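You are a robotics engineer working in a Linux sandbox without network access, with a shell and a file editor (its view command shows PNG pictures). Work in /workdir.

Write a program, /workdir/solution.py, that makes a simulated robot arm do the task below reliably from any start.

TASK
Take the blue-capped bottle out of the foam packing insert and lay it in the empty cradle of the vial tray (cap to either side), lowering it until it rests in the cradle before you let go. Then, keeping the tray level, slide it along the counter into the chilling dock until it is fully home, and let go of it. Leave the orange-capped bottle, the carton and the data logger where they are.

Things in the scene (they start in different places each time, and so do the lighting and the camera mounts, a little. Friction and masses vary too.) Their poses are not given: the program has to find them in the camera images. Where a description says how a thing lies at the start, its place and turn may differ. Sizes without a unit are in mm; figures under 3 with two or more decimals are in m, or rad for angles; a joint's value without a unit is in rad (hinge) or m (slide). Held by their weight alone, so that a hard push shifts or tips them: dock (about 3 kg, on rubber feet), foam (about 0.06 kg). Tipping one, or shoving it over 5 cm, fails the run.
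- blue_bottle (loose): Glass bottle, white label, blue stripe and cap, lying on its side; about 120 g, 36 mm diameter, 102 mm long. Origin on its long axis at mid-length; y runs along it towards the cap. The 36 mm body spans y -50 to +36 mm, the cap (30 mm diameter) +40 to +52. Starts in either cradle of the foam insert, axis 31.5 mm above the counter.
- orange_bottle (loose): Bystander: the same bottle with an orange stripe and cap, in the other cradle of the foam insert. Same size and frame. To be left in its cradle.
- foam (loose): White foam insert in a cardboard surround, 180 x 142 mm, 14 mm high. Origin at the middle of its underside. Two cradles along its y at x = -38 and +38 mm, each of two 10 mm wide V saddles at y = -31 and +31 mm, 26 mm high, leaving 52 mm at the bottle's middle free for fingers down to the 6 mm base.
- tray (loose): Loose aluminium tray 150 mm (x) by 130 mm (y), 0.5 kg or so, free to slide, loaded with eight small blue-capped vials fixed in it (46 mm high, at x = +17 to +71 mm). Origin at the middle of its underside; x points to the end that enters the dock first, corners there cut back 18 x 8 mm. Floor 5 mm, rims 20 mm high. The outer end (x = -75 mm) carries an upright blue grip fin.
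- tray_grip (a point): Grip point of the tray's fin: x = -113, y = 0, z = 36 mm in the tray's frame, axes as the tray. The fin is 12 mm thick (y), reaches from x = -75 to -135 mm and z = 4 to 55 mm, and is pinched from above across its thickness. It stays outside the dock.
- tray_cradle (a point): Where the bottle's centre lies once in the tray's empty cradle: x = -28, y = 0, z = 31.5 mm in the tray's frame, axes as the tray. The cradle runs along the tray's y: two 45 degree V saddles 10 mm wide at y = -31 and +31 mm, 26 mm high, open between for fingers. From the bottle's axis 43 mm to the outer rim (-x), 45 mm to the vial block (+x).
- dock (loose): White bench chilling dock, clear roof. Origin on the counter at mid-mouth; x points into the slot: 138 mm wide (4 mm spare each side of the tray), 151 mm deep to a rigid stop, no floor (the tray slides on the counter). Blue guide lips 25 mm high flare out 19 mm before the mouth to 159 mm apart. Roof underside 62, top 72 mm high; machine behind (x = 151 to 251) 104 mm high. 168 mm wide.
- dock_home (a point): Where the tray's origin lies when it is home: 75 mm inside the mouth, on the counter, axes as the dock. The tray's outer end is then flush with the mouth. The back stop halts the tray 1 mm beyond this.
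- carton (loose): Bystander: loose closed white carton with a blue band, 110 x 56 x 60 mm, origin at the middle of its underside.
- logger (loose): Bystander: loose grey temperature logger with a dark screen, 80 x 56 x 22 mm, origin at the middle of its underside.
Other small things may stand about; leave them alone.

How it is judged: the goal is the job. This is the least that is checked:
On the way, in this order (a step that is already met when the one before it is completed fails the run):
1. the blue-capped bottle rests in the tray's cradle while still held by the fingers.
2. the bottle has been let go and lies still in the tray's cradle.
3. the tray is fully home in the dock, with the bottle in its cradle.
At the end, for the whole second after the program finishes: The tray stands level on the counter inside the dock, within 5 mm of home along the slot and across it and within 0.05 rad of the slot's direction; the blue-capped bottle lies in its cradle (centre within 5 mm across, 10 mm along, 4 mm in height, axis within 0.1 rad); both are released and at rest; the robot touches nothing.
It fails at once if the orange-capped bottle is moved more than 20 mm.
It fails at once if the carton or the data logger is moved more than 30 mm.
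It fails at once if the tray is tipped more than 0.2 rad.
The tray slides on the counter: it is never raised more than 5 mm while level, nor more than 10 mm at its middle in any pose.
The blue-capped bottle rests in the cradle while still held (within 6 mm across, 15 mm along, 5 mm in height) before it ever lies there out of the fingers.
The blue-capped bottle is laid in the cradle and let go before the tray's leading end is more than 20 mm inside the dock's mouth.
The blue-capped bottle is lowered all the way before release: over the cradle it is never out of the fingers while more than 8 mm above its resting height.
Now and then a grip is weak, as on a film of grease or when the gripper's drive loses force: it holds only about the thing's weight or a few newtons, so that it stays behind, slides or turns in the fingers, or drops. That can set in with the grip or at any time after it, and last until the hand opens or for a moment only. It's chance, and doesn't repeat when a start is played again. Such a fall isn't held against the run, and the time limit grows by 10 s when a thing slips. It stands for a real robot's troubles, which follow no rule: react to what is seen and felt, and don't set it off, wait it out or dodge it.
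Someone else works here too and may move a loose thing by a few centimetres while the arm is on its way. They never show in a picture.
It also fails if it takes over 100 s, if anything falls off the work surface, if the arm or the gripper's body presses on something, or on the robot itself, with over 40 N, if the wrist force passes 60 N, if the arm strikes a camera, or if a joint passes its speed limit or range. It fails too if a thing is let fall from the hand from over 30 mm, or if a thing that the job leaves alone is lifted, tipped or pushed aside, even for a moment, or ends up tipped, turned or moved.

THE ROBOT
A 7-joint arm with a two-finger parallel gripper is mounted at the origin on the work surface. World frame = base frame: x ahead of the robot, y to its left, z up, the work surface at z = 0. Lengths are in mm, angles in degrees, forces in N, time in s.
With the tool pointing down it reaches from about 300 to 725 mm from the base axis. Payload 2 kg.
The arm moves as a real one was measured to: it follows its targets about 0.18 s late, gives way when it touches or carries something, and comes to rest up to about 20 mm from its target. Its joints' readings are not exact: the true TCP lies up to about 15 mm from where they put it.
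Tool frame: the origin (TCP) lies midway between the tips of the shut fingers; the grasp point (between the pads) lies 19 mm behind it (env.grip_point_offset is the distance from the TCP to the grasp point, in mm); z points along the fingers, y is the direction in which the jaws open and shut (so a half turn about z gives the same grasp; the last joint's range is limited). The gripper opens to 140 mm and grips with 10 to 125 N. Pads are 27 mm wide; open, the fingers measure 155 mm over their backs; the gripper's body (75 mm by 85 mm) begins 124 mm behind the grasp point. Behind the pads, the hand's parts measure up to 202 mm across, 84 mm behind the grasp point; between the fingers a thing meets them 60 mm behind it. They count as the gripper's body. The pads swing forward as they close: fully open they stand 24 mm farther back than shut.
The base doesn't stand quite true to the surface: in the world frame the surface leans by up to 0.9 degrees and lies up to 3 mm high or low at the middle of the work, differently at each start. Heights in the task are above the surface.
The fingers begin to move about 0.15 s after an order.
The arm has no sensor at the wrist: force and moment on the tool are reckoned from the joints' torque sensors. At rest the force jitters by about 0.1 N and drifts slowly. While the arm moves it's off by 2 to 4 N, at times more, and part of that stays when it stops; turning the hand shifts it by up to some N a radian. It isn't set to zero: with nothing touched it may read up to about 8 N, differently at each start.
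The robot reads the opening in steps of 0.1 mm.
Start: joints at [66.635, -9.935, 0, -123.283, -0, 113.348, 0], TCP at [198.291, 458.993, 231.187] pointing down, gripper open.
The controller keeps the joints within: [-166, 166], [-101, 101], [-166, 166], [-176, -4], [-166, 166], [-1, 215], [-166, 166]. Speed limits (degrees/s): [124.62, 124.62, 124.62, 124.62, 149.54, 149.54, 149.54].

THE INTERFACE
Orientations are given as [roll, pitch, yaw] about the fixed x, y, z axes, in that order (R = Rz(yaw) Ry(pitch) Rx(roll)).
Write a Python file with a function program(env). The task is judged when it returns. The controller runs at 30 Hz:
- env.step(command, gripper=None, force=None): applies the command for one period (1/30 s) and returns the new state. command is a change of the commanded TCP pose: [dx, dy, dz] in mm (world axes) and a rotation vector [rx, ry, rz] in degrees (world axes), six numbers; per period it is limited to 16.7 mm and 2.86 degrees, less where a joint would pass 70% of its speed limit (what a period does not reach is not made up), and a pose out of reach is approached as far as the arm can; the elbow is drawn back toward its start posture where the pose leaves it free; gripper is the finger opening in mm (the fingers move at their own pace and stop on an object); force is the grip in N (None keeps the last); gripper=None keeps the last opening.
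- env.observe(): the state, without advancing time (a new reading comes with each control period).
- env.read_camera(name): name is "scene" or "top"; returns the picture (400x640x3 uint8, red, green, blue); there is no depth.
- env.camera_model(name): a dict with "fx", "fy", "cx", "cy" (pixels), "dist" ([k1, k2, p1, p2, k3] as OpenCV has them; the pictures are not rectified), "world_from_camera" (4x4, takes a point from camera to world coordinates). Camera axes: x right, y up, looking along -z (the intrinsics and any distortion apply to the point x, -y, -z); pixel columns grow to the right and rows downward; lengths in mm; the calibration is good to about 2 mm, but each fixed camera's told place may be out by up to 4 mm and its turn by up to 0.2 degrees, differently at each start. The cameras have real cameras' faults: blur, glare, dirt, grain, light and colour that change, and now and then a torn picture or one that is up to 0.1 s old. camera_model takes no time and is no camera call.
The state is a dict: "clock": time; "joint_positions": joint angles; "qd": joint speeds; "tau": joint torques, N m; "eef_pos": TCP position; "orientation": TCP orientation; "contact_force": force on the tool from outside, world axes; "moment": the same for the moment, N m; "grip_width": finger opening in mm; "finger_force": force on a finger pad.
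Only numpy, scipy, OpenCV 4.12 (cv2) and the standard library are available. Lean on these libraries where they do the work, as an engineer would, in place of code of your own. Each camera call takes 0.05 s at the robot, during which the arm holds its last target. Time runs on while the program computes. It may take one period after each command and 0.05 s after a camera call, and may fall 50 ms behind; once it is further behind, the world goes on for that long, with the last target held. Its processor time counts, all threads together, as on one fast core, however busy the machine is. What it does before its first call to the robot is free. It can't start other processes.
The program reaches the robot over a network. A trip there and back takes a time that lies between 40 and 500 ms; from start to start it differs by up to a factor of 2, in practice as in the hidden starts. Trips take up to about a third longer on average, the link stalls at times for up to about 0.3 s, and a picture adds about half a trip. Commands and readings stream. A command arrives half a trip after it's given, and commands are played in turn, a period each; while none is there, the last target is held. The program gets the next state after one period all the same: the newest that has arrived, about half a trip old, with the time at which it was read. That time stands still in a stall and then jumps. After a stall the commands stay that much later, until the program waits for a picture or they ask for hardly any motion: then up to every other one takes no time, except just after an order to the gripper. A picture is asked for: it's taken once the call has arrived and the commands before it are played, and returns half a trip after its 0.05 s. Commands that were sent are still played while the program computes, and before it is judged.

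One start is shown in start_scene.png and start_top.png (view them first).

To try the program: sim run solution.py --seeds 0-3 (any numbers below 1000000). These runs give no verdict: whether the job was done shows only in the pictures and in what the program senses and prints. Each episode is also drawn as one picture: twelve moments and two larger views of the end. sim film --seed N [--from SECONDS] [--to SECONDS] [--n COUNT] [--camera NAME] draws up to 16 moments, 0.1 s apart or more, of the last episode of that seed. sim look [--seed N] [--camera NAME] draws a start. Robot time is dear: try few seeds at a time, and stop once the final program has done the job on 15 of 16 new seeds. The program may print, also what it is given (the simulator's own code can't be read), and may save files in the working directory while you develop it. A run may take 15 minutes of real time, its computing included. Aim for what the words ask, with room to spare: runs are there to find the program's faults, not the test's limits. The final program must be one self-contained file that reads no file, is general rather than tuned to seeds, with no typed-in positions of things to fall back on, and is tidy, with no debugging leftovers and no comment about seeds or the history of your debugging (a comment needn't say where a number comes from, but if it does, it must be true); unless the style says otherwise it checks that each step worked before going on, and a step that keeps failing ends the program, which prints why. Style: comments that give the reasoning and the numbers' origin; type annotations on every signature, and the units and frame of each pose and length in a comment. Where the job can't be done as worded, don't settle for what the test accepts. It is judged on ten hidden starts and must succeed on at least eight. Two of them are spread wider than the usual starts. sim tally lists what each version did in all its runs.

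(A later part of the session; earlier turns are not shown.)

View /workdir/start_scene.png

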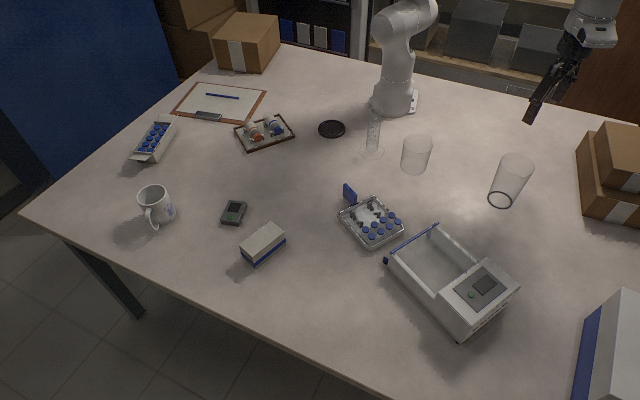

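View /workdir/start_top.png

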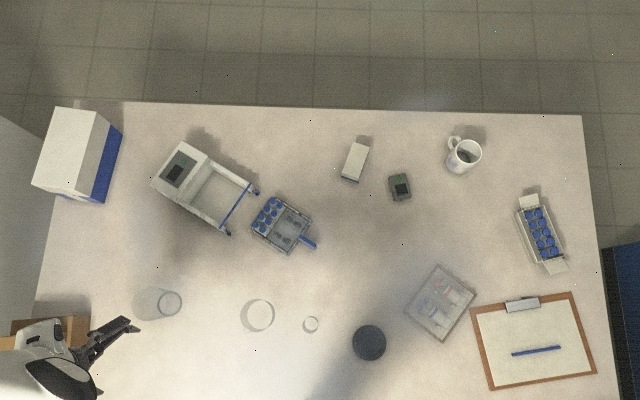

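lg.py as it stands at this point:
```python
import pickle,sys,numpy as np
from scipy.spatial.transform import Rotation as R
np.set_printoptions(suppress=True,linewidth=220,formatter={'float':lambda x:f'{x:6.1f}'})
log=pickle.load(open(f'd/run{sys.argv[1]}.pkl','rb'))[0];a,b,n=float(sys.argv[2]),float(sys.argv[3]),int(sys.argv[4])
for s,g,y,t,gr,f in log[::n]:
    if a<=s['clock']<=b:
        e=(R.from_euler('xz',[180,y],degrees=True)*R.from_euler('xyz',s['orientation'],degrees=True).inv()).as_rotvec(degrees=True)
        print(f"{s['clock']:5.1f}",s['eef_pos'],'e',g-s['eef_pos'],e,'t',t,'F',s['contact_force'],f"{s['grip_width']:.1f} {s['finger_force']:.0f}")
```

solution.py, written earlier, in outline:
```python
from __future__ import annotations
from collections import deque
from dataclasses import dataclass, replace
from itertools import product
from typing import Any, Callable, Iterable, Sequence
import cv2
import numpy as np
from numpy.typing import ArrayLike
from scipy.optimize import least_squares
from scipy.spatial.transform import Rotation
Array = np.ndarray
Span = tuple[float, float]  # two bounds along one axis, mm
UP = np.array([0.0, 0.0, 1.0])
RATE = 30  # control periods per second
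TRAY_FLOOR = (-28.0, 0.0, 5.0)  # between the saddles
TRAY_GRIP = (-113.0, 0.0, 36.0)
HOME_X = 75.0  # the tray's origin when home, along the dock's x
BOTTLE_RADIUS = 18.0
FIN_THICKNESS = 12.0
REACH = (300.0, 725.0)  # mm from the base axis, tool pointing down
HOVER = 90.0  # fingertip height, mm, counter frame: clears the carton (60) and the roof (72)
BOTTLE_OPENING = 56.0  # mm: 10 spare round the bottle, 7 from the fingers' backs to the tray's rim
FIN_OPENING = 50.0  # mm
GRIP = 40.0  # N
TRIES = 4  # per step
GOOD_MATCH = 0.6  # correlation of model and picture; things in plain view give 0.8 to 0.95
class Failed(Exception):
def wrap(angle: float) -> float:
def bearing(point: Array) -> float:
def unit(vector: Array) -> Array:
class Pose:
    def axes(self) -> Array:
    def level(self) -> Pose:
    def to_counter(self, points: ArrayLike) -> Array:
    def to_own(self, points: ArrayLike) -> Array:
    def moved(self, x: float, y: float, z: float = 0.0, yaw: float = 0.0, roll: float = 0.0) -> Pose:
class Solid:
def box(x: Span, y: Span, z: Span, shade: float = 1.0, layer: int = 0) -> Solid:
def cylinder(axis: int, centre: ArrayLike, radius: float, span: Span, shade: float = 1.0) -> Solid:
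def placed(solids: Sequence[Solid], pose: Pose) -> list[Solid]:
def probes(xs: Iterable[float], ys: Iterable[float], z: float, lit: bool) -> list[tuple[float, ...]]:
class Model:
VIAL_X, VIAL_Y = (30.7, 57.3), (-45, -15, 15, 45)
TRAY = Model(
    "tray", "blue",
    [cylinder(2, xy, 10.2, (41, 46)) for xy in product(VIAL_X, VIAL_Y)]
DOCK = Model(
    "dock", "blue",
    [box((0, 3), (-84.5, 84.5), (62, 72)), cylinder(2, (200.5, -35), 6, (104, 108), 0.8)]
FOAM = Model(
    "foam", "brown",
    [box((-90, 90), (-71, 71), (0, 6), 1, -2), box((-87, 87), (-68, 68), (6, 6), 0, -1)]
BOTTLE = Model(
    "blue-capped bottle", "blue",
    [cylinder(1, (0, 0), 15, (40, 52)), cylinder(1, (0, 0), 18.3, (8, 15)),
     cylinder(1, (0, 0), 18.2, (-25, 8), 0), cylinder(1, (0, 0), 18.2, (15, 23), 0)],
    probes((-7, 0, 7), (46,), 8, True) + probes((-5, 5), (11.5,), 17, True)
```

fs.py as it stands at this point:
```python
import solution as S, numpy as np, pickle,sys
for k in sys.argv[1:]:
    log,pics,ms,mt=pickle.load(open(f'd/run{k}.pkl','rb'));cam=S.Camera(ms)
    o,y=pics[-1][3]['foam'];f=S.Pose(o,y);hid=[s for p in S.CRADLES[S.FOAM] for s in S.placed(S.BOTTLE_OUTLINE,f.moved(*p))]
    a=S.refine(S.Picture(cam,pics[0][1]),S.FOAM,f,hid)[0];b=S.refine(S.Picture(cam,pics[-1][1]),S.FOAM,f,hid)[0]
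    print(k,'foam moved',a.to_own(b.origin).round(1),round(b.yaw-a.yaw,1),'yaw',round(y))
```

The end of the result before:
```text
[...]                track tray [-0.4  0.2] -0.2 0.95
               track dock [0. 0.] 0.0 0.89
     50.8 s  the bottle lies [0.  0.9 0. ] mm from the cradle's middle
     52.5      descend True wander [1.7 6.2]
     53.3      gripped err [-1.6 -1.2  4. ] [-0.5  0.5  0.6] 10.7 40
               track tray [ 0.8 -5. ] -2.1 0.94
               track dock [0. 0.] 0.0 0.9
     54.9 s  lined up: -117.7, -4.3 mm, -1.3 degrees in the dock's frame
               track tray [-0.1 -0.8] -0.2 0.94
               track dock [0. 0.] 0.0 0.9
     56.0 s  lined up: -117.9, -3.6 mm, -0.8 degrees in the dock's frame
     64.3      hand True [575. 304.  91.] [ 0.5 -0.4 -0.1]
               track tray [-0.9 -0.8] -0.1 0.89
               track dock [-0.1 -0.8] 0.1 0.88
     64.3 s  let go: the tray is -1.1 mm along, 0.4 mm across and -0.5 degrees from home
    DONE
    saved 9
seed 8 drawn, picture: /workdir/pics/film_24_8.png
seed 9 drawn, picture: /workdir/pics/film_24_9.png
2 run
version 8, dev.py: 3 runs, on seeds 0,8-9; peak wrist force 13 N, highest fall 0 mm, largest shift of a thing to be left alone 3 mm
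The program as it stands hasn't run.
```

```bash
cd /workdir; python3 lg.py 10 22 40 8; echo; python3 lg.py 9 24.5 30 6; echo;  python3 lg.py 8 22.5 26.6 7; echo; python3 lg.py 8 42 53.6 9
cat > pv.py <<'E'
import solution as S, numpy as np, cv2, pickle, sys
T=[]
for a in sys.argv[1:]:
    k,lo,hi=a.split(':');log,pics,ms,mt=pickle.load(open(f'd/run{k}.pkl','rb'));cam=S.Camera(ms)
    for n,im,st,*_ in pics:
        if n=='scene' and float(lo)<st['clock']<float(hi):
            c=np.maximum(cam.project(st['eef_pos'])[0].astype(int)-[40,32],0)
            t=cv2.resize(np.clip(im[c[1]:c[1]+80,c[0]:c[0]+80,::-1]*1.5,0,255).astype(np.uint8),(400,400),interpolation=cv2.INTER_CUBIC);cv2.putText(t,f"{k} {st['clock']:.1f}",(3,20),0,.7,(0,0,255),2);T.append(t)
T+=[T[0]*0]*(-len(T)%4);cv2.imwrite('z.png',np.vstack([np.hstack(T[i:i+4]) for i in range(0,len(T),4)]))
E
python3 pv.py 10:28:42 9:20:40
```

View /workdir/z.png

```text
 22.3 [ 387.7 -376.1   92.8] e [   4.4   -3.0    0.4] [   0.5   -0.3   -0.5] t [  -1.1    0.0   -0.9   -0.6    0.0    0.2] F [  -1.1   -1.2    0.5] 56.0 0
 22.5 [ 387.7 -375.9   92.8] e [   4.3   -3.2    0.5] [   0.5   -0.3   -0.5] t [   0.6   -0.7   -0.7   -0.4   -0.1    0.0] F [  -0.9   -0.8    0.3] 56.0 0
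 22.8 [ 388.6 -375.2   93.1] e [   3.4   -3.9    0.1] [   0.5   -0.3   -0.6] t [   2.0   -1.8   -0.6   -0.2   -0.2   -0.2] F [  -1.1   -1.4    1.2] 56.0 0
 23.1 [ 389.5 -376.1   94.0] e [   2.6   -3.0   -1.4] [   0.4   -0.2   -0.6] t [   3.1   -3.0   -0.7   -0.0   -0.3   -0.4] F [  -2.1   -0.6    2.0] 56.0 0
 23.3 [ 390.2 -377.4   94.0] e [   1.8   -1.6  -13.8] [   0.4   -0.3   -0.5] t [   3.9   -3.8   -0.8    0.1   -0.3   -0.6] F [  -1.1    0.0    1.7] 56.0 0
 23.6 [ 391.3 -379.8   93.2] e [   0.7    0.8  -34.8] [   0.4   -0.2   -0.4] t [   4.3   -4.0   -0.8    0.2   -0.4   -0.8] F [  -0.7   -1.0    2.2] 56.0 0
 23.9 [ 392.2 -381.2   77.9] e [  -0.1    2.1  -42.4] [   0.1   -0.4   -0.2] t [   4.6   -3.6   -0.8    0.3   -0.5   -0.9] F [  -1.0    0.5    2.4] 56.0 0
 24.1 [ 393.4 -382.0   58.2] e [  -1.3    2.9  -38.2] [   0.0   -0.4    0.1] t [   4.3   -2.7   -0.8    0.4   -0.7   -0.9] F [   1.9    0.3    1.3] 56.0 0
 24.4 [ 393.5 -381.3   30.7] e [  -1.4    2.2  -13.0] [  -0.1   -0.4    0.3] t [   3.8   -1.9   -0.8    0.3   -0.8   -0.8] F [  -0.5   -0.1    0.3] 56.0 0
 24.6 [ 393.1 -380.6   19.5] e [  -1.1    1.6   -1.8] [  -0.2   -0.3    0.3] t [   3.5   -1.4   -0.9    0.3   -0.9   -0.7] F [  -0.2   -0.2    2.6] 56.0 0
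 24.9 [ 395.2 -382.2   19.6] e [  -3.1    3.1   -1.9] [   0.1    0.1    0.3] t [   2.8   -0.6   -1.5    0.3   -1.0   -0.6] F [   0.4   -0.2    1.9] 56.0 0
 25.2 [ 395.9 -382.4   19.7] e [  -3.8    3.3   -2.0] [   0.1    0.2    0.2] t [   1.6    0.5   -2.2    0.3   -0.9   -0.6] F [   0.6    0.2    2.4] 56.0 0
 25.5 [ 395.5 -381.6   18.7] e [  -3.5    2.5   -1.0] [   0.0    0.2    0.1] t [   0.4    1.5   -2.7    0.3   -0.8   -0.5] F [   0.1    0.2    1.9] 56.0 0
 25.7 [ 394.8 -380.5   17.6] e [  -2.8    1.5    0.1] [  -0.1    0.2    0.1] t [  -0.7    2.2   -2.9    0.3   -0.8   -0.5] F [   0.2   -0.4    2.2] 56.0 0
 26.0 [ 394.1 -379.5   16.5] e [  -2.0    0.4    1.2] [  -0.2    0.2    0.1] t [  -1.5    2.5   -2.7    0.3   -0.7   -0.4] F [  -0.3   -0.6    2.4] 56.0 0
 26.2 [ 393.5 -378.9   15.9] e [  -1.4   -0.2    1.8] [  -0.2    0.2    0.1] t [  -1.8    2.6   -2.4    0.3   -0.7   -0.4] F [  -0.6   -0.6    2.0] 56.0 0
 26.5 [ 393.0 -378.6   15.6] e [  -0.9   -0.5    2.1] [  -0.3    0.2    0.1] t [  -2.1    2.5   -2.0    0.2   -0.6   -0.4] F [   0.7   -0.4    2.4] 56.0 0
 26.8 [ 392.7 -378.3   15.8] e [  -0.7   -0.8    1.9] [  -0.3    0.2    0.2] t [  -2.1    2.5   -2.0    0.2   -0.6   -0.4] F [   0.2   -0.2    1.8] 56.0 0
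 27.0 [ 392.5 -378.1   16.1] e [  -0.4   -1.0    1.6] [  -0.3    0.2    0.2] t [  -2.1    2.5   -2.0    0.2   -0.6   -0.4] F [  -0.3   -0.9    3.6] 34.1 40
 27.3 [ 392.5 -377.7   16.4] e [  -0.5   -1.4    5.0] [  -0.3    0.3    0.2] t [  -2.2    2.3   -1.9    0.2   -0.6   -0.4] F [  -0.1   -0.3    1.4] 34.1 39
 27.6 [ 392.5 -377.7   16.3] e [  -0.5   -1.4   28.1] [  -0.4    0.3    0.2] t [  -2.3    1.9   -1.9    0.0   -0.5   -0.3] F [  -0.0   -0.7    1.3] 34.1 39
 27.9 [ 392.6 -377.6   16.8] e [  -0.5   -1.5   57.2] [  -0.4    0.3    0.2] t [  -2.5    1.4   -1.9   -0.1   -0.4   -0.3] F [  -0.2   -0.4    0.8] 34.1 39
 28.1 [ 391.8 -376.1   32.5] e [   0.3   -3.0   60.1] [  -0.5    0.3    0.7] t [  -2.6    0.7   -1.9   -0.2   -0.3   -0.1] F [  -1.2    0.3   -1.6] 34.1 39
 28.4 [ 393.0 -375.6   65.2] e [  -0.9   -3.4   28.4] [  -0.5    0.6    0.8] t [  -2.5    0.3   -1.9   -0.3   -0.3   -0.0] F [  -1.2    0.6   -0.1] 34.1 39
 28.7 [ 393.7 -375.1   87.9] e [  -1.6   -4.0    5.7] [  -0.5    0.8    0.8] t [  -2.5    0.3   -1.9   -0.3   -0.3   -0.0] F [  -1.1    1.5    1.1] 34.1 39
 29.3 [ 393.3 -374.4   91.1] e [  -0.5   -3.8    2.5] [  -0.6    0.8    0.6] t [  -2.6    0.1   -1.8   -0.3   -0.2   -0.0] F [  -1.2    0.2   -0.9] 34.1 39
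 29.5 [ 393.4 -374.4   91.1] e [  17.2   15.0    2.5] [  -0.5    0.8   -3.0] t [  -2.1   -0.4   -1.1   -0.5    0.0    0.0] F [  -1.4    0.1   -0.9] 34.1 39
 29.8 [ 397.5 -368.8   90.9] e [  47.5   51.6    2.6] [  -0.6    0.7   -9.4] t [  -1.3   -1.0   -0.2   -0.7    0.3    0.0] F [  -2.3   -2.4   -1.0] 34.1 39
 30.1 [ 420.5 -341.6   90.8] e [  64.9   88.6    2.5] [  -0.5    0.5  -15.1] t [  -1.2   -1.1    0.8   -0.9    0.5    0.0] F [  -0.9   -0.2    0.8] 34.1 39
 30.4 [ 460.9 -289.6   92.8] e [  60.5  119.1    0.2] [   0.1    0.3  -18.9] t [  -1.2   -1.1    1.6   -1.0    0.7    0.0] F [   0.2    1.5   -0.6] 34.1 39
 30.6 [ 502.2 -216.9   95.1] e [  42.3  140.7   -2.4] [   0.5    0.4  -21.2] t [  -1.2   -1.1    1.4   -0.9    0.8    0.0] F [  -1.2    1.8    0.5] 34.1 39
 30.9 [ 531.7 -135.6   96.3] e [  19.0  156.1   -3.8] [   0.6    0.5  -23.0] t [  -1.2   -1.1    0.4   -0.7    0.9    0.0] F [  -2.0    1.9   -0.6] 34.1 39
 31.2 [ 549.5  -40.9   95.5] e [  -8.2  150.1   -3.2] [   0.4    0.7  -22.0] t [  -1.2   -1.1   -0.7   -0.5    1.1    0.0] F [  -2.0    4.2   -0.3] 34.1 39
 31.4 [ 551.2   44.1   94.0] e [ -28.6  137.1   -1.9] [   0.1    0.7  -20.7] t [  -1.2   -1.1   -1.5   -0.4    1.4    0.0] F [  -1.9    2.2    0.7] 34.1 39
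 31.7 [ 537.5  134.8   92.4] e [ -33.5   95.0   -0.5] [  -0.3    0.4  -15.1] t [  -1.2   -1.1   -1.8   -0.5    1.6    0.0] F [   0.9    6.8    0.2] 34.1 39
 32.0 [ 515.0  205.2   91.5] e [ -20.4   44.5    0.4] [  -0.5   -0.0   -7.6] t [  -1.3   -1.2   -1.8   -0.6    1.7    0.0] F [  -0.0    7.9   -0.3] 34.1 39
 32.2 [ 498.0  243.8   91.2] e [  -3.5    6.2    0.7] [  -0.5   -0.3   -1.6] t [  -1.3   -1.2   -1.7   -0.7    1.7    0.0] F [  -0.6    8.3    1.3] 34.1 39
 32.5 [ 491.8  254.5   91.1] e [   2.7   -4.4    0.8] [  -0.3   -0.5    0.2] t [  -1.3   -1.2   -1.7   -0.7    1.7    0.0] F [  -3.3    5.9   -0.6] 34.1 39
 33.3 [ 494.1  250.4   90.6] e [   4.6   -1.4    1.3] [   0.0   -0.4    0.3] t [  -1.3   -1.3   -1.4   -0.7    1.6    0.1] F [  -2.5    6.5   -0.3] 34.1 39
 33.6 [ 495.4  250.0   91.1] e [   3.3   -1.1    0.3] [   0.1   -0.5    0.3] t [  -1.3   -1.3   -1.0   -0.7    1.4    0.2] F [  -3.0    6.0   -0.4] 34.1 39
 33.9 [ 499.5  248.6   91.5] e [  -0.7    0.3   -9.9] [   0.2   -0.4    0.6] t [  -1.1   -1.4   -0.9   -0.6    1.3    0.4] F [  -1.3    5.7    0.3] 34.1 39
 34.1 [ 498.5  248.8   89.6] e [   0.3    0.2  -25.9] [   0.3   -0.5    0.5] t [  -1.2   -1.4   -0.9   -0.6    1.1    0.6] F [  -1.1    6.9    0.3] 34.1 39
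 34.4 [ 494.7  246.9   77.3] e [   4.1    2.0  -33.3] [   0.8   -1.5    0.5] t [  -0.6   -1.1   -0.9   -0.4    0.9    0.7] F [  -2.1    7.4    1.8] 34.1 39
 34.6 [ 494.9  248.0   58.6] e [   3.9    1.0  -30.2] [   0.6   -1.5    0.5] t [   0.8   -0.5   -0.9   -0.2    0.3    0.9] F [   0.1    7.9   -1.7] 34.1 39
 34.9 [ 495.2  249.1   37.9] e [   3.5   -0.1  -14.8] [   0.3   -1.3    0.5] t [   2.1   -0.4   -0.9   -0.0   -0.2    1.1] F [   0.1    7.1    0.5] 34.1 39
 35.2 [ 496.1  249.8   23.7] e [   2.6   -0.9   -0.6] [   0.0   -0.8    0.6] t [   3.2   -0.6   -0.9    0.0   -0.5    1.3] F [   0.2    8.3    0.9] 34.1 39
 35.5 [ 499.3  251.2   22.2] e [  -0.6   -2.2    0.9] [  -0.2   -0.2    0.5] t [   3.8   -1.0   -0.6    0.0   -0.7    1.5] F [  -1.4    8.0    1.6] 34.1 39
 35.7 [ 501.6  251.8   22.6] e [  -2.9   -2.9    0.5] [  -0.3    0.2    0.2] t [   3.2   -1.9   -0.4   -0.1   -0.7    1.6] F [  -1.9    7.4    0.7] 34.1 39
 36.0 [ 502.5  251.3   22.7] e [  -3.8   -2.4    0.4] [  -0.2    0.3   -0.3] t [   2.0   -2.8   -0.2   -0.1   -0.6    1.6] F [  -1.1    7.7    1.2] 34.1 39
 36.2 [ 502.3  250.4   22.2] e [  -3.5   -1.4    0.9] [  -0.1    0.3   -0.8] t [   0.7   -3.5   -0.0   -0.2   -0.5    1.4] F [  -1.3    8.8    0.5] 34.1 39
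 36.5 [ 500.4  248.6   20.5] e [  -1.7    0.3    0.7] [   0.2    0.2   -0.9] t [   0.0   -3.7    0.2   -0.2   -0.5    1.3] F [  -1.3    8.1   -0.2] 34.1 39
 36.8 [ 499.1  246.7   19.1] e [  -0.4    2.3   -1.6] [   0.3    0.1   -0.9] t [   0.0   -3.7    0.2   -0.2   -0.5    1.3] F [  -1.0    7.1    0.8] 34.1 39
 37.0 [ 498.2  245.3   18.0] e [   0.6    3.6   -4.2] [   0.5   -0.0   -0.8] t [   0.0   -3.7    0.2   -0.2   -0.5    1.3] F [  -1.0    7.3    2.4] 34.1 39
 37.3 [ 498.7  245.5   17.3] e [  -0.0    3.4   -7.3] [   0.5    0.2   -0.9] t [   0.0   -3.7    0.2   -0.2   -0.5    1.3] F [  -0.8    7.0    1.5] 34.1 39
 37.6 [ 499.3  246.0   16.5] e [  -0.5    2.9  -10.2] [   0.4    0.5   -0.9] t [   0.0   -3.7    0.2   -0.2   -0.5    1.3] F [  -0.8    6.5    2.1] 34.1 39
 37.9 [ 499.6  246.4   15.4] e [  -0.9    2.6    0.0] [   0.4    0.6   -1.0] t [   0.0   -3.7   -6.0   -0.2   -0.5    1.3] F [  -3.5    6.9    4.8] 34.1 40
 38.1 [ 499.6  246.3   15.3] e [  -0.9    2.6    0.2] [   0.4    0.6   -1.0] t [   0.0   -3.7   -6.0   -0.2   -0.5    1.3] F [  -3.9    6.9    7.3] 34.1 40
 38.8 [ 499.7  246.3   15.2] e [  -0.9    2.6    0.2] [   0.5    0.7   -1.0] t [   0.0   -3.7   -6.0   -0.2   -0.5    1.3] F [  -4.1    6.9    7.7] 34.1 40
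 39.1 [ 499.7  246.0   14.7] e [  -1.0    2.9    0.8] [   0.5    0.7   -1.0] t [   0.0   -3.7   -6.0   -0.2   -0.5    1.3] F [  -2.7    7.8    6.6] 35.7 8
 39.4 [ 499.7  246.0   14.6] e [  -1.0    3.0   -2.8] [   0.6    0.7   -1.0] t [   0.0   -3.7   -6.0   -0.2   -0.5    1.3] F [  -2.9    7.9    6.3] 35.7 8
 39.6 [ 499.7  246.0   14.6] e [  -1.0    3.0   -7.6] [   0.6    0.7   -1.0] t [   0.0   -3.7   -6.0   -0.2   -0.5    1.3] F [  -2.7    7.7    6.1] 35.7 8
 39.8 [ 499.7  246.0   14.6] e [  -1.0    3.0  -12.4] [   0.6    0.7   -1.1] t [   0.0   -3.7   -6.0   -0.2   -0.5    1.3] F [  -3.5    7.5    7.0] 35.7 8

 24.5 [ 561.3 -397.0   17.7] e [  -0.9    0.2    0.8] [  -0.2    0.2   -0.0] t [  -6.6    1.7   -0.9   -0.0    0.1   -0.0] F [  -0.4   -1.5   -1.2] 56.0 0
 24.7 [ 560.4 -396.4   17.9] e [  -0.0   -0.4    0.6] [  -0.2    0.1   -0.0] t [  -6.6    1.7   -0.9   -0.0    0.1   -0.0] F [  -0.2   -1.6   -0.2] 56.0 0
 24.9 [ 559.8 -396.0   18.1] e [   0.6   -0.8    0.3] [  -0.2    0.1    0.2] t [  -6.6    1.7   -0.9   -0.0    0.1   -0.0] F [  -0.8   -1.5   -0.4] 56.0 0
 25.1 [ 560.2 -396.3   19.1] e [   0.2   -0.5   -0.6] [  -0.1    0.2    0.2] t [  -6.6    1.7   -0.9   -0.0    0.1   -0.0] F [  -1.4   -1.4   -2.4] 34.0 40
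 25.3 [ 560.3 -396.4   19.0] e [   0.1   -0.4    1.6] [  -0.1    0.2    0.2] t [  -6.6    1.7   -0.9   -0.0    0.2   -0.0] F [  -1.4   -1.0   -2.0] 34.0 40
 25.5 [ 560.3 -396.4   19.0] e [   0.1   -0.4   15.8] [  -0.1    0.2    0.3] t [  -6.5    1.6   -0.9   -0.1    0.2    0.0] F [  -1.3   -1.2   -1.9] 34.0 40
 25.7 [ 560.3 -396.2   19.5] e [   0.1   -0.6   36.9] [  -0.2    0.2    0.3] t [  -6.5    1.5   -0.9   -0.1    0.3    0.1] F [  -1.6   -1.4   -2.7] 34.0 40
 25.9 [ 559.2 -394.4   28.5] e [   1.2   -2.4   49.5] [  -0.3    0.1    0.3] t [  -6.4    1.1   -0.9   -0.2    0.3    0.2] F [  -1.5   -2.6   -5.0] 34.0 40
 26.1 [ 558.3 -393.1   47.5] e [   2.1   -3.7   44.7] [  -0.4    0.1    0.5] t [  -5.9    0.4   -0.9   -0.3    0.3    0.3] F [  -0.9    0.2   -2.1] 34.0 40
 26.3 [ 558.4 -392.6   76.2] e [   2.0   -4.2   18.2] [  -0.4    0.2    0.5] t [  -5.8    0.2   -0.9   -0.3    0.4    0.3] F [  -1.6   -1.2   -1.9] 34.0 40
 26.5 [ 558.4 -392.7   88.6] e [   2.0   -4.1    5.8] [  -0.3    0.3    0.5] t [  -5.8    0.2   -0.9   -0.3    0.4    0.3] F [  -0.1    0.3   -3.1] 34.0 40
 26.7 [ 558.3 -393.0   91.8] e [   2.1   -3.8    2.6] [  -0.3    0.2    0.4] t [  -5.8    0.2   -0.9   -0.3    0.4    0.3] F [  -1.4   -1.1   -2.9] 34.0 40
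 27.2 [ 558.2 -392.9   92.0] e [   2.2   -3.9   -1.8] [  -0.3    0.2    0.4] t [  -5.5   -0.3   -0.8   -0.3    0.4    0.3] F [  -2.0   -0.7   -2.9] 34.0 40
 27.4 [ 558.1 -393.0   92.0] e [   2.3   -3.8  -18.7] [  -0.3    0.2    0.4] t [  -5.0   -1.3   -0.8   -0.4    0.4    0.4] F [  -1.8   -0.7   -2.8] 34.0 40
 27.6 [ 556.9 -392.9   89.6] e [   3.5   -3.9  -36.7] [  -0.3   -0.1    0.3] t [  -4.3   -2.3   -0.8   -0.5    0.4    0.5] F [  -1.3   -1.7   -1.1] 34.0 40
 27.8 [ 555.8 -393.1   72.7] e [   4.6   -3.7  -33.1] [  -0.3   -0.3    0.2] t [  -3.2   -3.3   -0.8   -0.6    0.4    0.6] F [  -1.4   -2.1   -2.6] 34.0 40
 28.0 [ 555.9 -393.9   49.1] e [   4.5   -2.9  -10.6] [  -0.2   -0.5    0.1] t [  -2.0   -4.2   -0.8   -0.7    0.3    0.6] F [  -2.7   -0.5   -3.5] 34.0 40
 28.2 [ 557.1 -394.9   35.4] e [   3.3   -1.9    3.1] [  -0.1   -0.5   -0.0] t [  -0.9   -4.9   -0.8   -0.7    0.1    0.6] F [  -0.7   -2.3   -2.4] 34.0 40
 28.4 [ 560.3 -397.0   36.1] e [   0.1    0.2   -1.7] [   0.2   -0.1   -0.1] t [  -0.4   -5.1   -0.8   -0.7    0.0    0.6] F [  -0.8   -1.0   -0.1] 34.0 40
 28.6 [ 562.1 -398.0   37.4] e [  -1.7    1.2   -6.9] [   0.3    0.2   -0.1] t [  -0.7   -4.9   -0.8   -0.6    0.1    0.6] F [  -1.3   -0.4   -1.9] 34.0 40
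 28.8 [ 561.6 -397.7   36.1] e [  -1.2    0.9   -9.7] [   0.3    0.1   -0.1] t [  -1.1   -4.6   -0.8   -0.6    0.1    0.6] F [  -0.8   -1.0   -1.3] 34.0 40
 29.0 [ 559.7 -396.7   30.1] e [   0.7   -0.1   -7.7] [   0.0   -0.2   -0.2] t [  -1.2   -4.5   -0.8   -0.5    0.1    0.5] F [  -1.4   -1.4   -3.6] 34.0 40
 29.2 [ 558.9 -396.4   24.4] e [   1.5   -0.5   -6.0] [  -0.1   -0.3   -0.3] t [  -0.9   -4.6   -0.8   -0.5    0.0    0.5] F [  -0.5   -1.1   -1.7] 34.0 40
 29.4 [ 558.8 -396.5   20.9] e [   1.6   -0.3   -6.4] [  -0.0   -0.3   -0.3] t [  -0.5   -4.7   -0.8   -0.5   -0.1    0.4] F [  -1.0   -1.0   -2.3] 34.0 40
 29.6 [ 560.0 -397.5   18.9] e [   0.4    0.7   -8.4] [   0.1   -0.1   -0.3] t [  -0.2   -4.6   -0.8   -0.5   -0.1    0.3] F [  -1.9   -2.2    5.0] 34.0 40
 29.8 [ 559.9 -397.5   18.8] e [   0.0   -0.0    0.1] [   0.1   -0.1    0.0] t [   0.0    0.0    0.0   -0.1    0.1    0.0] F [  -2.0   -1.9    4.2] 34.0 40

 22.7 [ 593.1 -276.3   53.1] e [  -1.7    2.8  -36.0] [   0.1   -0.3   -0.3] t [   3.9   -0.3   -0.3    0.6   -0.6   -0.9] F [   2.0    0.8   -2.9] 56.0 0
 22.9 [ 593.2 -276.1   41.2] e [  -1.8    2.6  -24.0] [   0.2   -0.2   -0.3] t [   3.4    0.5   -0.3    0.6   -0.7   -1.0] F [   1.1    3.7   -1.1] 56.0 0
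 23.2 [ 592.4 -275.5   20.7] e [  -1.0    2.0   -3.5] [   0.1   -0.2   -0.3] t [   3.0    1.2   -1.0    0.6   -0.8   -1.1] F [   1.0    1.4   -3.6] 56.0 0
 23.4 [ 594.1 -276.0   17.9] e [  -2.6    2.5   -0.7] [   0.1    0.1   -0.3] t [   2.6    1.8   -1.4    0.7   -0.8   -1.2] F [  -0.5    2.1   -2.5] 56.0 0
 23.6 [ 595.2 -276.2   18.2] e [  -3.7    2.7   -1.0] [   0.2    0.3   -0.2] t [   1.6    2.6   -1.7    0.7   -0.7   -1.3] F [  -0.4    1.2   -2.0] 56.0 0
 23.9 [ 595.8 -275.9   18.3] e [  -4.4    2.5   -1.1] [   0.1    0.4    0.1] t [   0.6    3.3   -2.0    0.7   -0.7   -1.3] F [  -0.1    1.3   -2.7] 56.0 0
 24.1 [ 596.0 -275.6   18.2] e [  -4.5    2.1   -1.0] [   0.1    0.4    0.5] t [  -0.8    4.0   -2.3    0.8   -0.5   -1.2] F [   0.4    1.1   -3.8] 56.0 0
 24.3 [ 595.4 -274.8   17.5] e [  -4.0    1.4   -0.3] [   0.0    0.3    0.9] t [  -1.1    4.1   -2.4    0.8   -0.5   -1.1] F [   1.5    0.4   -3.0] 56.0 0
 24.6 [ 594.6 -274.0   16.6] e [  -3.1    0.5    0.6] [  -0.1    0.3    1.1] t [  -2.2    4.4   -2.3    0.8   -0.4   -0.8] F [   1.1    1.0   -2.2] 56.0 0
 24.8 [ 593.9 -273.0   15.7] e [  -2.4   -0.5    1.5] [  -0.2    0.2    1.0] t [  -3.0    4.4   -2.0    0.7   -0.4   -0.5] F [  -0.1    2.3   -1.6] 56.0 0
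 25.0 [ 593.8 -272.1   15.4] e [  -2.3   -1.4    1.8] [  -0.3    0.2    1.0] t [  -3.7    4.2   -1.5    0.7   -0.3   -0.2] F [   0.4    1.2   -1.8] 56.0 0
 25.3 [ 593.4 -270.5   14.8] e [  -2.0   -3.0    2.4] [  -0.5    0.2    0.6] t [  -4.4    3.5   -0.9    0.5   -0.3    0.1] F [   0.1    0.9   -2.5] 56.0 0
 25.5 [ 592.7 -270.2   14.9] e [  -1.3   -3.3    2.3] [  -0.5    0.1    0.3] t [  -4.9    2.6   -0.1    0.4   -0.2    0.2] F [   0.5    1.6   -2.0] 56.0 0
 25.7 [ 592.1 -270.0   15.1] e [  -0.6   -3.5    2.0] [  -0.5    0.1    0.1] t [  -5.0    2.3    0.1    0.4   -0.2    0.2] F [   0.4    1.4   -1.1] 56.0 0
 26.0 [ 591.4 -270.0   15.5] e [   0.0   -3.4    1.6] [  -0.5    0.1   -0.1] t [  -5.0    2.3    0.1    0.4   -0.2    0.2] F [   0.6    0.9   -0.6] 56.0 0
 26.2 [ 591.0 -270.2   16.0] e [   0.4   -3.3    1.2] [  -0.5    0.1   -0.2] t [  -5.0    2.3    0.1    0.4   -0.2    0.2] F [   1.2    0.8   -2.8] 37.8 3
 26.4 [ 591.1 -270.4   16.6] e [   0.3   -3.1    0.8] [  -0.5    0.2   -0.2] t [  -5.0    2.3    0.1    0.4   -0.2    0.2] F [   1.1    0.6   -1.9] 34.0 40

 42.0 [ 475.1   76.4   96.7] e [  -1.4   -0.3   -1.5] [   0.0   -0.1   -0.6] t [  -3.5    0.9   -0.7    0.8    0.1   -0.2] F [   2.1    2.6   -2.1] 50.0 0
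 42.3 [ 475.1   76.5   96.6] e [  -1.3   -0.4  -19.1] [  -0.0   -0.2   -0.5] t [  -3.9    0.6   -0.8    0.8    0.0   -0.4] F [   2.0    2.2   -2.3] 50.0 0
 42.6 [ 472.5   75.8   92.6] e [   1.3    0.3  -45.8] [  -0.2   -0.2   -0.2] t [  -4.0    0.5   -0.8    0.8   -0.0   -0.5] F [   2.2    1.4   -0.3] 50.0 0
 42.9 [ 469.1   74.8   66.1] e [   4.7    1.3  -41.7] [  -0.3    0.2    0.3] t [  -2.8    0.8   -0.8    0.7   -0.0   -0.5] F [   2.6    0.4   -1.9] 50.0 0
 43.2 [ 468.7   74.2   36.7] e [   5.0    1.9  -14.2] [  -0.2    0.0    0.5] t [  -0.8    1.4   -0.8    0.6   -0.0   -0.4] F [   2.6    1.5   -2.6] 50.0 0
 43.5 [ 470.9   74.5   24.8] e [   2.8    1.6   -2.3] [  -0.1    0.1    0.6] t [   0.8    2.2   -1.3    0.5    0.0   -0.2] F [   1.7    2.1   -3.0] 50.0 0
 43.8 [ 473.9   75.9   26.8] e [  -0.2    0.1   -4.3] [  -0.2    0.4    0.6] t [   0.8    2.2   -1.3    0.5    0.0   -0.2] F [   0.8    1.8   -2.3] 50.0 0
 44.1 [ 474.5   77.0   27.2] e [  -0.8   -1.0   -4.7] [  -0.2    0.5    0.4] t [   0.8    2.2   -1.3    0.5    0.0   -0.2] F [  -0.1    2.4   -2.3] 10.8 38
 44.4 [ 475.3   77.6   27.1] e [   0.7   -3.1    0.0] [  -0.2    0.6   -0.9] t [   0.7    1.9   -5.0    0.5    0.1   -0.2] F [   0.9    1.4   -3.1] 11.1 26
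 44.7 [ 475.3   77.6   27.1] e [   8.3   -8.5   -0.0] [  -0.2    0.6   -5.8] t [   0.2    1.2   -5.0    0.4    0.3   -0.2] F [   1.2    1.9   -3.5] 11.1 24
 45.0 [ 478.2   74.2   27.1] e [   5.4   -5.1    0.0] [  -0.2    0.4   -1.7] t [  -0.2    0.7   -5.0    0.3    0.5   -0.2] F [   2.5    1.6   -2.0] 11.1 24
 45.3 [ 481.6   71.4   27.1] e [   2.0   -2.3    0.0] [  -0.2    0.2   -0.1] t [   0.7   -0.3   -5.0    0.2    0.6   -0.3] F [   2.0    0.8   -2.1] 11.1 24
 45.6 [ 481.6   71.3   27.1] e [   2.0   -2.3   -0.0] [  -0.1    0.1   -0.0] t [   1.4   -1.1   -5.0    0.2    0.7   -0.3] F [   1.8    0.7   -1.9] 11.1 24
 46.6 [ 482.8   69.8   27.2] e [   3.7    2.2   -0.0] [  -0.1   -0.1    0.9] t [   1.8   -1.6   -5.0    0.1    0.6   -0.3] F [   1.1    1.5   -1.3] 11.1 24
 46.9 [ 482.8   70.0   27.2] e [   8.0    6.4    0.0] [  -0.1   -0.1    1.5] t [   2.2   -1.9   -5.0    0.1    0.6   -0.3] F [   0.8   -0.3   -1.7] 11.1 24
 47.2 [ 487.5   72.1   27.1] e [   9.9   11.0    0.2] [  -0.1   -0.2    0.6] t [   2.3   -2.1   -5.0    0.1    0.5   -0.2] F [   0.6    1.3   -0.6] 11.1 24
 47.5 [ 491.7   74.9   27.1] e [  16.6   19.4    0.4] [  -0.1   -0.2    0.8] t [   2.0   -1.8   -5.0    0.0    0.5    0.0] F [   1.4   -0.7   -1.1] 11.1 24
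 47.8 [ 500.3   82.5   27.2] e [  22.3   26.4    0.5] [  -0.2   -0.2    0.9] t [   1.5   -1.2   -5.0   -0.0    0.4    0.4] F [   1.0   -2.0   -1.5] 11.1 24
 48.0 [ 509.6   91.8   27.3] e [  29.4   33.8    0.5] [  -0.3   -0.1    0.8] t [   0.8   -0.6   -5.0   -0.1    0.3    0.7] F [   3.9   -1.5   -1.0] 11.1 24
 48.4 [ 525.4  110.5   27.7] e [  30.8   32.6    0.4] [  -0.4   -0.1    0.5] t [   0.3   -0.1   -5.0   -0.2    0.3    0.9] F [   1.4   -0.9   -1.2] 11.1 24
 48.7 [ 542.4  130.5   28.1] e [  30.7   29.9    0.2] [  -0.4   -0.1    0.3] t [   0.3   -0.1   -5.0   -0.4    0.3    1.1] F [   3.0    1.4   -0.5] 11.1 24
 48.9 [ 556.1  145.5   28.2] e [  32.5   30.9    0.2] [  -0.3   -0.1    0.1] t [   0.7   -0.5   -5.0   -0.5    0.2    1.2] F [   2.6    0.4   -1.7] 11.1 24
 49.3 [ 572.6  162.0   28.4] e [  28.9   27.6    0.2] [  -0.1   -0.2   -0.1] t [   1.1   -0.9   -5.0   -0.6    0.2    1.1] F [   1.2   -0.5   -0.7] 11.1 24
 49.6 [ 589.7  178.6   28.5] e [  21.0   20.3    0.2] [   0.0   -0.1   -0.2] t [   1.4   -1.2   -5.0   -0.6    0.1    1.1] F [   2.3   -0.6   -2.4] 11.1 24
 49.9 [ 601.2  189.4   28.7] e [  13.8   13.8    0.1] [   0.1   -0.1   -0.1] t [   1.6   -1.3   -5.0   -0.6    0.1    1.0] F [   2.2   -3.1   -0.2] 11.1 24
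 50.2 [ 609.3  197.0   28.8] e [   5.8    6.4   -0.0] [   0.1   -0.1   -0.1] t [   1.5   -1.3   -5.0   -0.6    0.0    1.0] F [   2.5   -0.4   -1.1] 11.1 24
 50.5 [ 611.9  199.3   28.6] e [   4.9    5.9    0.2] [   0.0   -0.0   -0.1] t [   2.3   -0.3   -5.0   -0.6    0.0    1.0] F [   2.5    0.0   -0.5] 11.1 25
 50.7 [ 612.2  199.5   28.6] e [   7.1    8.2    0.2] [   0.0   -0.0   -0.1] t [   2.2   -0.2   -5.0   -0.6   -0.0    0.9] F [   2.1   -0.7   -1.0] 11.1 25
 51.1 [ 614.9  202.7   28.4] e [   6.8    7.6    0.4] [   0.0   -0.0   -0.0] t [   2.1   -0.1   -5.0   -0.5   -0.0    0.9] F [   1.5   -1.3   -1.2] 11.1 25
 51.4 [ 616.5  204.6   28.4] e [   7.7    8.4    0.4] [   0.0   -0.0   -0.0] t [   2.0   -0.0   -5.0   -0.5   -0.0    0.9] F [   1.7   -0.5   -1.7] 11.2 24
 51.7 [ 619.2  207.7   28.5] e [   7.5    7.9    0.3] [   0.0   -0.0    0.0] t [   2.0   -0.0   -5.0   -0.5   -0.0    0.9] F [   2.1   -1.0   -1.0] 11.2 24
 52.0 [ 621.3  210.0   27.9] e [   7.8    8.2    0.9] [   0.0   -0.0    0.0] t [   2.0   -0.0   -5.0   -0.5   -0.0    0.9] F [   1.5   -1.9   -1.7] 11.2 24
 52.3 [ 621.8  210.6   27.9] e [   9.9   10.2    0.9] [   0.1   -0.3    0.1] t [   2.1   -0.1   -5.0   -0.5   -0.1    0.9] F [  -0.4   -4.0   -3.1] 10.5 44
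 52.6 [ 621.6  211.0   28.3] e [   0.3   -0.4    0.5] [   0.2   -0.5    0.2] t [   4.6    2.5   -5.0   -0.5   -0.1    0.9] F [  -1.4   -5.1   -2.4] 10.5 44
 52.8 [ 621.4  211.2   28.4] e [   0.1   -0.2   -0.2] [   0.3   -0.8    0.1] t [   0.0    0.0    0.0   -0.2    0.5   -0.0] F [  -1.5   -5.7   -2.0] 10.5 44
 53.2 [ 621.7  210.7   28.6] e [  -0.1    0.3   -0.4] [   0.4   -0.7    0.1] t [   0.0    0.0    0.0   -0.2    0.5   -0.0] F [   3.2   -0.4   -3.8] 49.2 0
 53.5 [ 621.6  210.7   28.6] e [  -0.1    0.3   18.9] [   0.4   -0.7    0.1] t [  -0.0    0.1    0.0   -0.1    0.3    0.0] F [   3.2   -0.1   -3.7] 50.0 0
```

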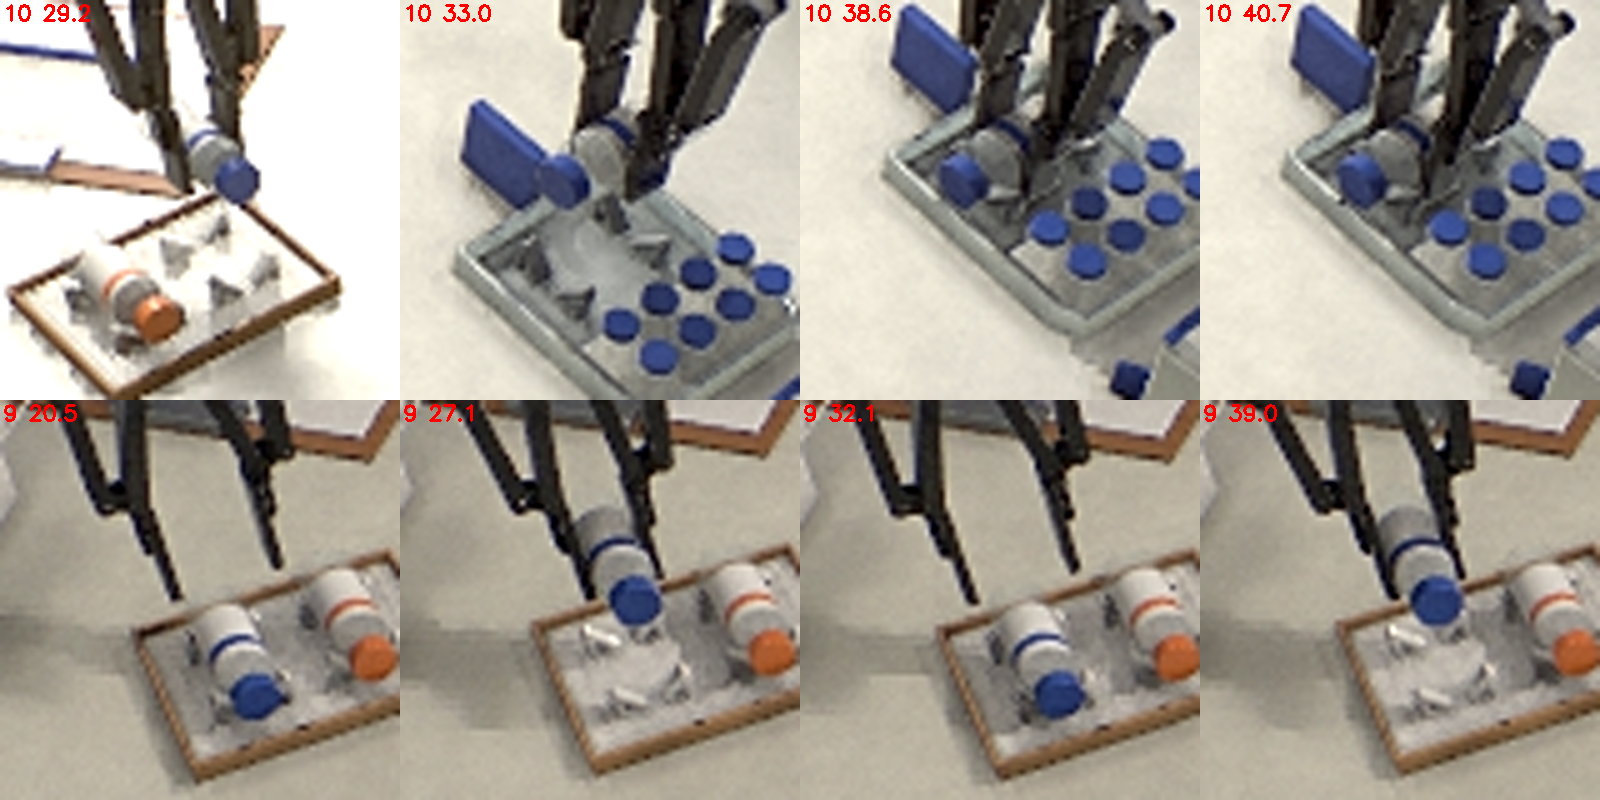

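```bash
cd /workdir; cat > fitarm.py <<'E'
import solution as S, numpy as np, pickle
from scipy.spatial.transform import Rotation as R
from scipy.optimize import least_squares
np.set_printoptions(suppress=True,linewidth=220,precision=3)
LK=np.array(S.LINKS);Q0=np.array([66.635,-9.935,0,-123.283,0,113.348,0])
def fk(q):
    p,J=S.kinematics(q);M=np.eye(3)
    for t in R.from_euler('XZ',np.c_[LK[:,2],q],degrees=True).as_matrix(): M=M@t
    return p,R.from_matrix(M),J
def ikstep(q,p,Rc,k,w):
    for it in range(2):
        x,Rq,J=fk(q);P=np.linalg.pinv(J);dq=P@np.r_[p-x,(Rc*Rq.inv()).as_rotvec(degrees=True)]
        if it==0: dq+=(np.eye(7)-P@J)@(w*(Q0-q))*k/30
        q=q+dq
    return q
def cmds(k):
    log=pickle.load(open(f'd/run{k}.pkl','rb'))[0];DB={1:np.zeros(7),2:np.zeros(7),3:np.zeros(7)}.get(k,np.array([0,.22,0,.33,0,1,1.]) if k>7 else np.array([.2,.22,.14,.33,1.3,1,1]))
    lead=np.zeros(7);last=None;C=[];prev=log[0][0]
    for s,g,y,t,gr,f in log:
        J=S.kinematics(prev['joint_positions'])[1];aim=np.r_[g,0,0,y]+t;prev=s
        if last is not None and np.abs(aim-last)[:3].max()<14.1: lead=np.clip(lead+4*np.linalg.pinv(J)@(aim-last),-DB,DB)
        last=aim;ex=t+J@lead;C.append(np.r_[g+ex[:3]+[0,0,4.5*(k>3)],(R.from_rotvec(ex[3:],degrees=True)*R.from_euler('xz',[180,y],degrees=True)).as_quat()])
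    t=np.array([l[0]['clock'] for l in log]);q=np.array([l[0]['joint_positions'] for l in log]);z=np.array([l[0]['eef_pos'][2] for l in log])
    tc=t.copy()
    for i in range(1,len(t)): tc[i]=max(tc[i-1]+1/30,t[i])
    T=np.arange(t[1],t[-1]-14,1/30);idx=np.searchsorted(tc,T+1e-6)-1
    return np.array(C)[idx],np.stack([np.interp(T,t,q[:,j]) for j in range(7)],1),np.interp(T,t,z)
if __name__=='__main__':
    D=[cmds(k) for k in(1,2,3,5,6,7,8,9,10)]
    def qcs(d,k,w):
        q=Q0.copy();o=[]
        for c in d[0]: q=ikstep(q,c[:3],R.from_quat(c[3:]),k,w);o.append(q)
        return np.array(o)
    best=None
    for w in(np.ones(7),np.array([0,0,1,0,0,0,0.]),np.array([0,0,1,0,1,0,0.]),np.array([1,1,1,1,1,1,0.])):
        for k in(.5,1,2,3):
            e=np.mean([np.median(abs(qcs(d,k,w)[:-8,2]-d[1][8:,2])) for d in D[:2]]);print(w,k,round(e,2))
            if best is None or e<best[0]:best=(e,k,w)
    QC=[qcs(d,*best[1:]) for d in D];n=min(len(x) for x in QC);QC=np.array([x[:n] for x in QC]);Q=np.array([d[1][:n] for d in D])
    pickle.dump((QC,Q,np.array([d[2][:n] for d in D]),best),open('d/qc.pkl','wb'))
E
OMP_NUM_THREADS=1 python3 fitarm.py
```

```text
[1. 1. 1. 1. 1. 1. 1.] 0.5 22.58
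[1. 1. 1. 1. 1. 1. 1.] 1 21.94
[1. 1. 1. 1. 1. 1. 1.] 2 21.42
[1. 1. 1. 1. 1. 1. 1.] 3 21.42
[0. 0. 1. 0. 0. 0. 0.] 0.5 0.87
[0. 0. 1. 0. 0. 0. 0.] 1 1.99
[0. 0. 1. 0. 0. 0. 0.] 2 2.9
[0. 0. 1. 0. 0. 0. 0.] 3 3.17
[0. 0. 1. 0. 1. 0. 0.] 0.5 0.59
[0. 0. 1. 0. 1. 0. 0.] 1 2.1
[0. 0. 1. 0. 1. 0. 0.] 2 2.97
[0. 0. 1. 0. 1. 0. 0.] 3 3.22
[1. 1. 1. 1. 1. 1. 0.] 0.5 27.96
[1. 1. 1. 1. 1. 1. 0.] 1 27.56
[1. 1. 1. 1. 1. 1. 0.] 2 27.73
[1. 1. 1. 1. 1. 1. 0.] 3 27.86
```

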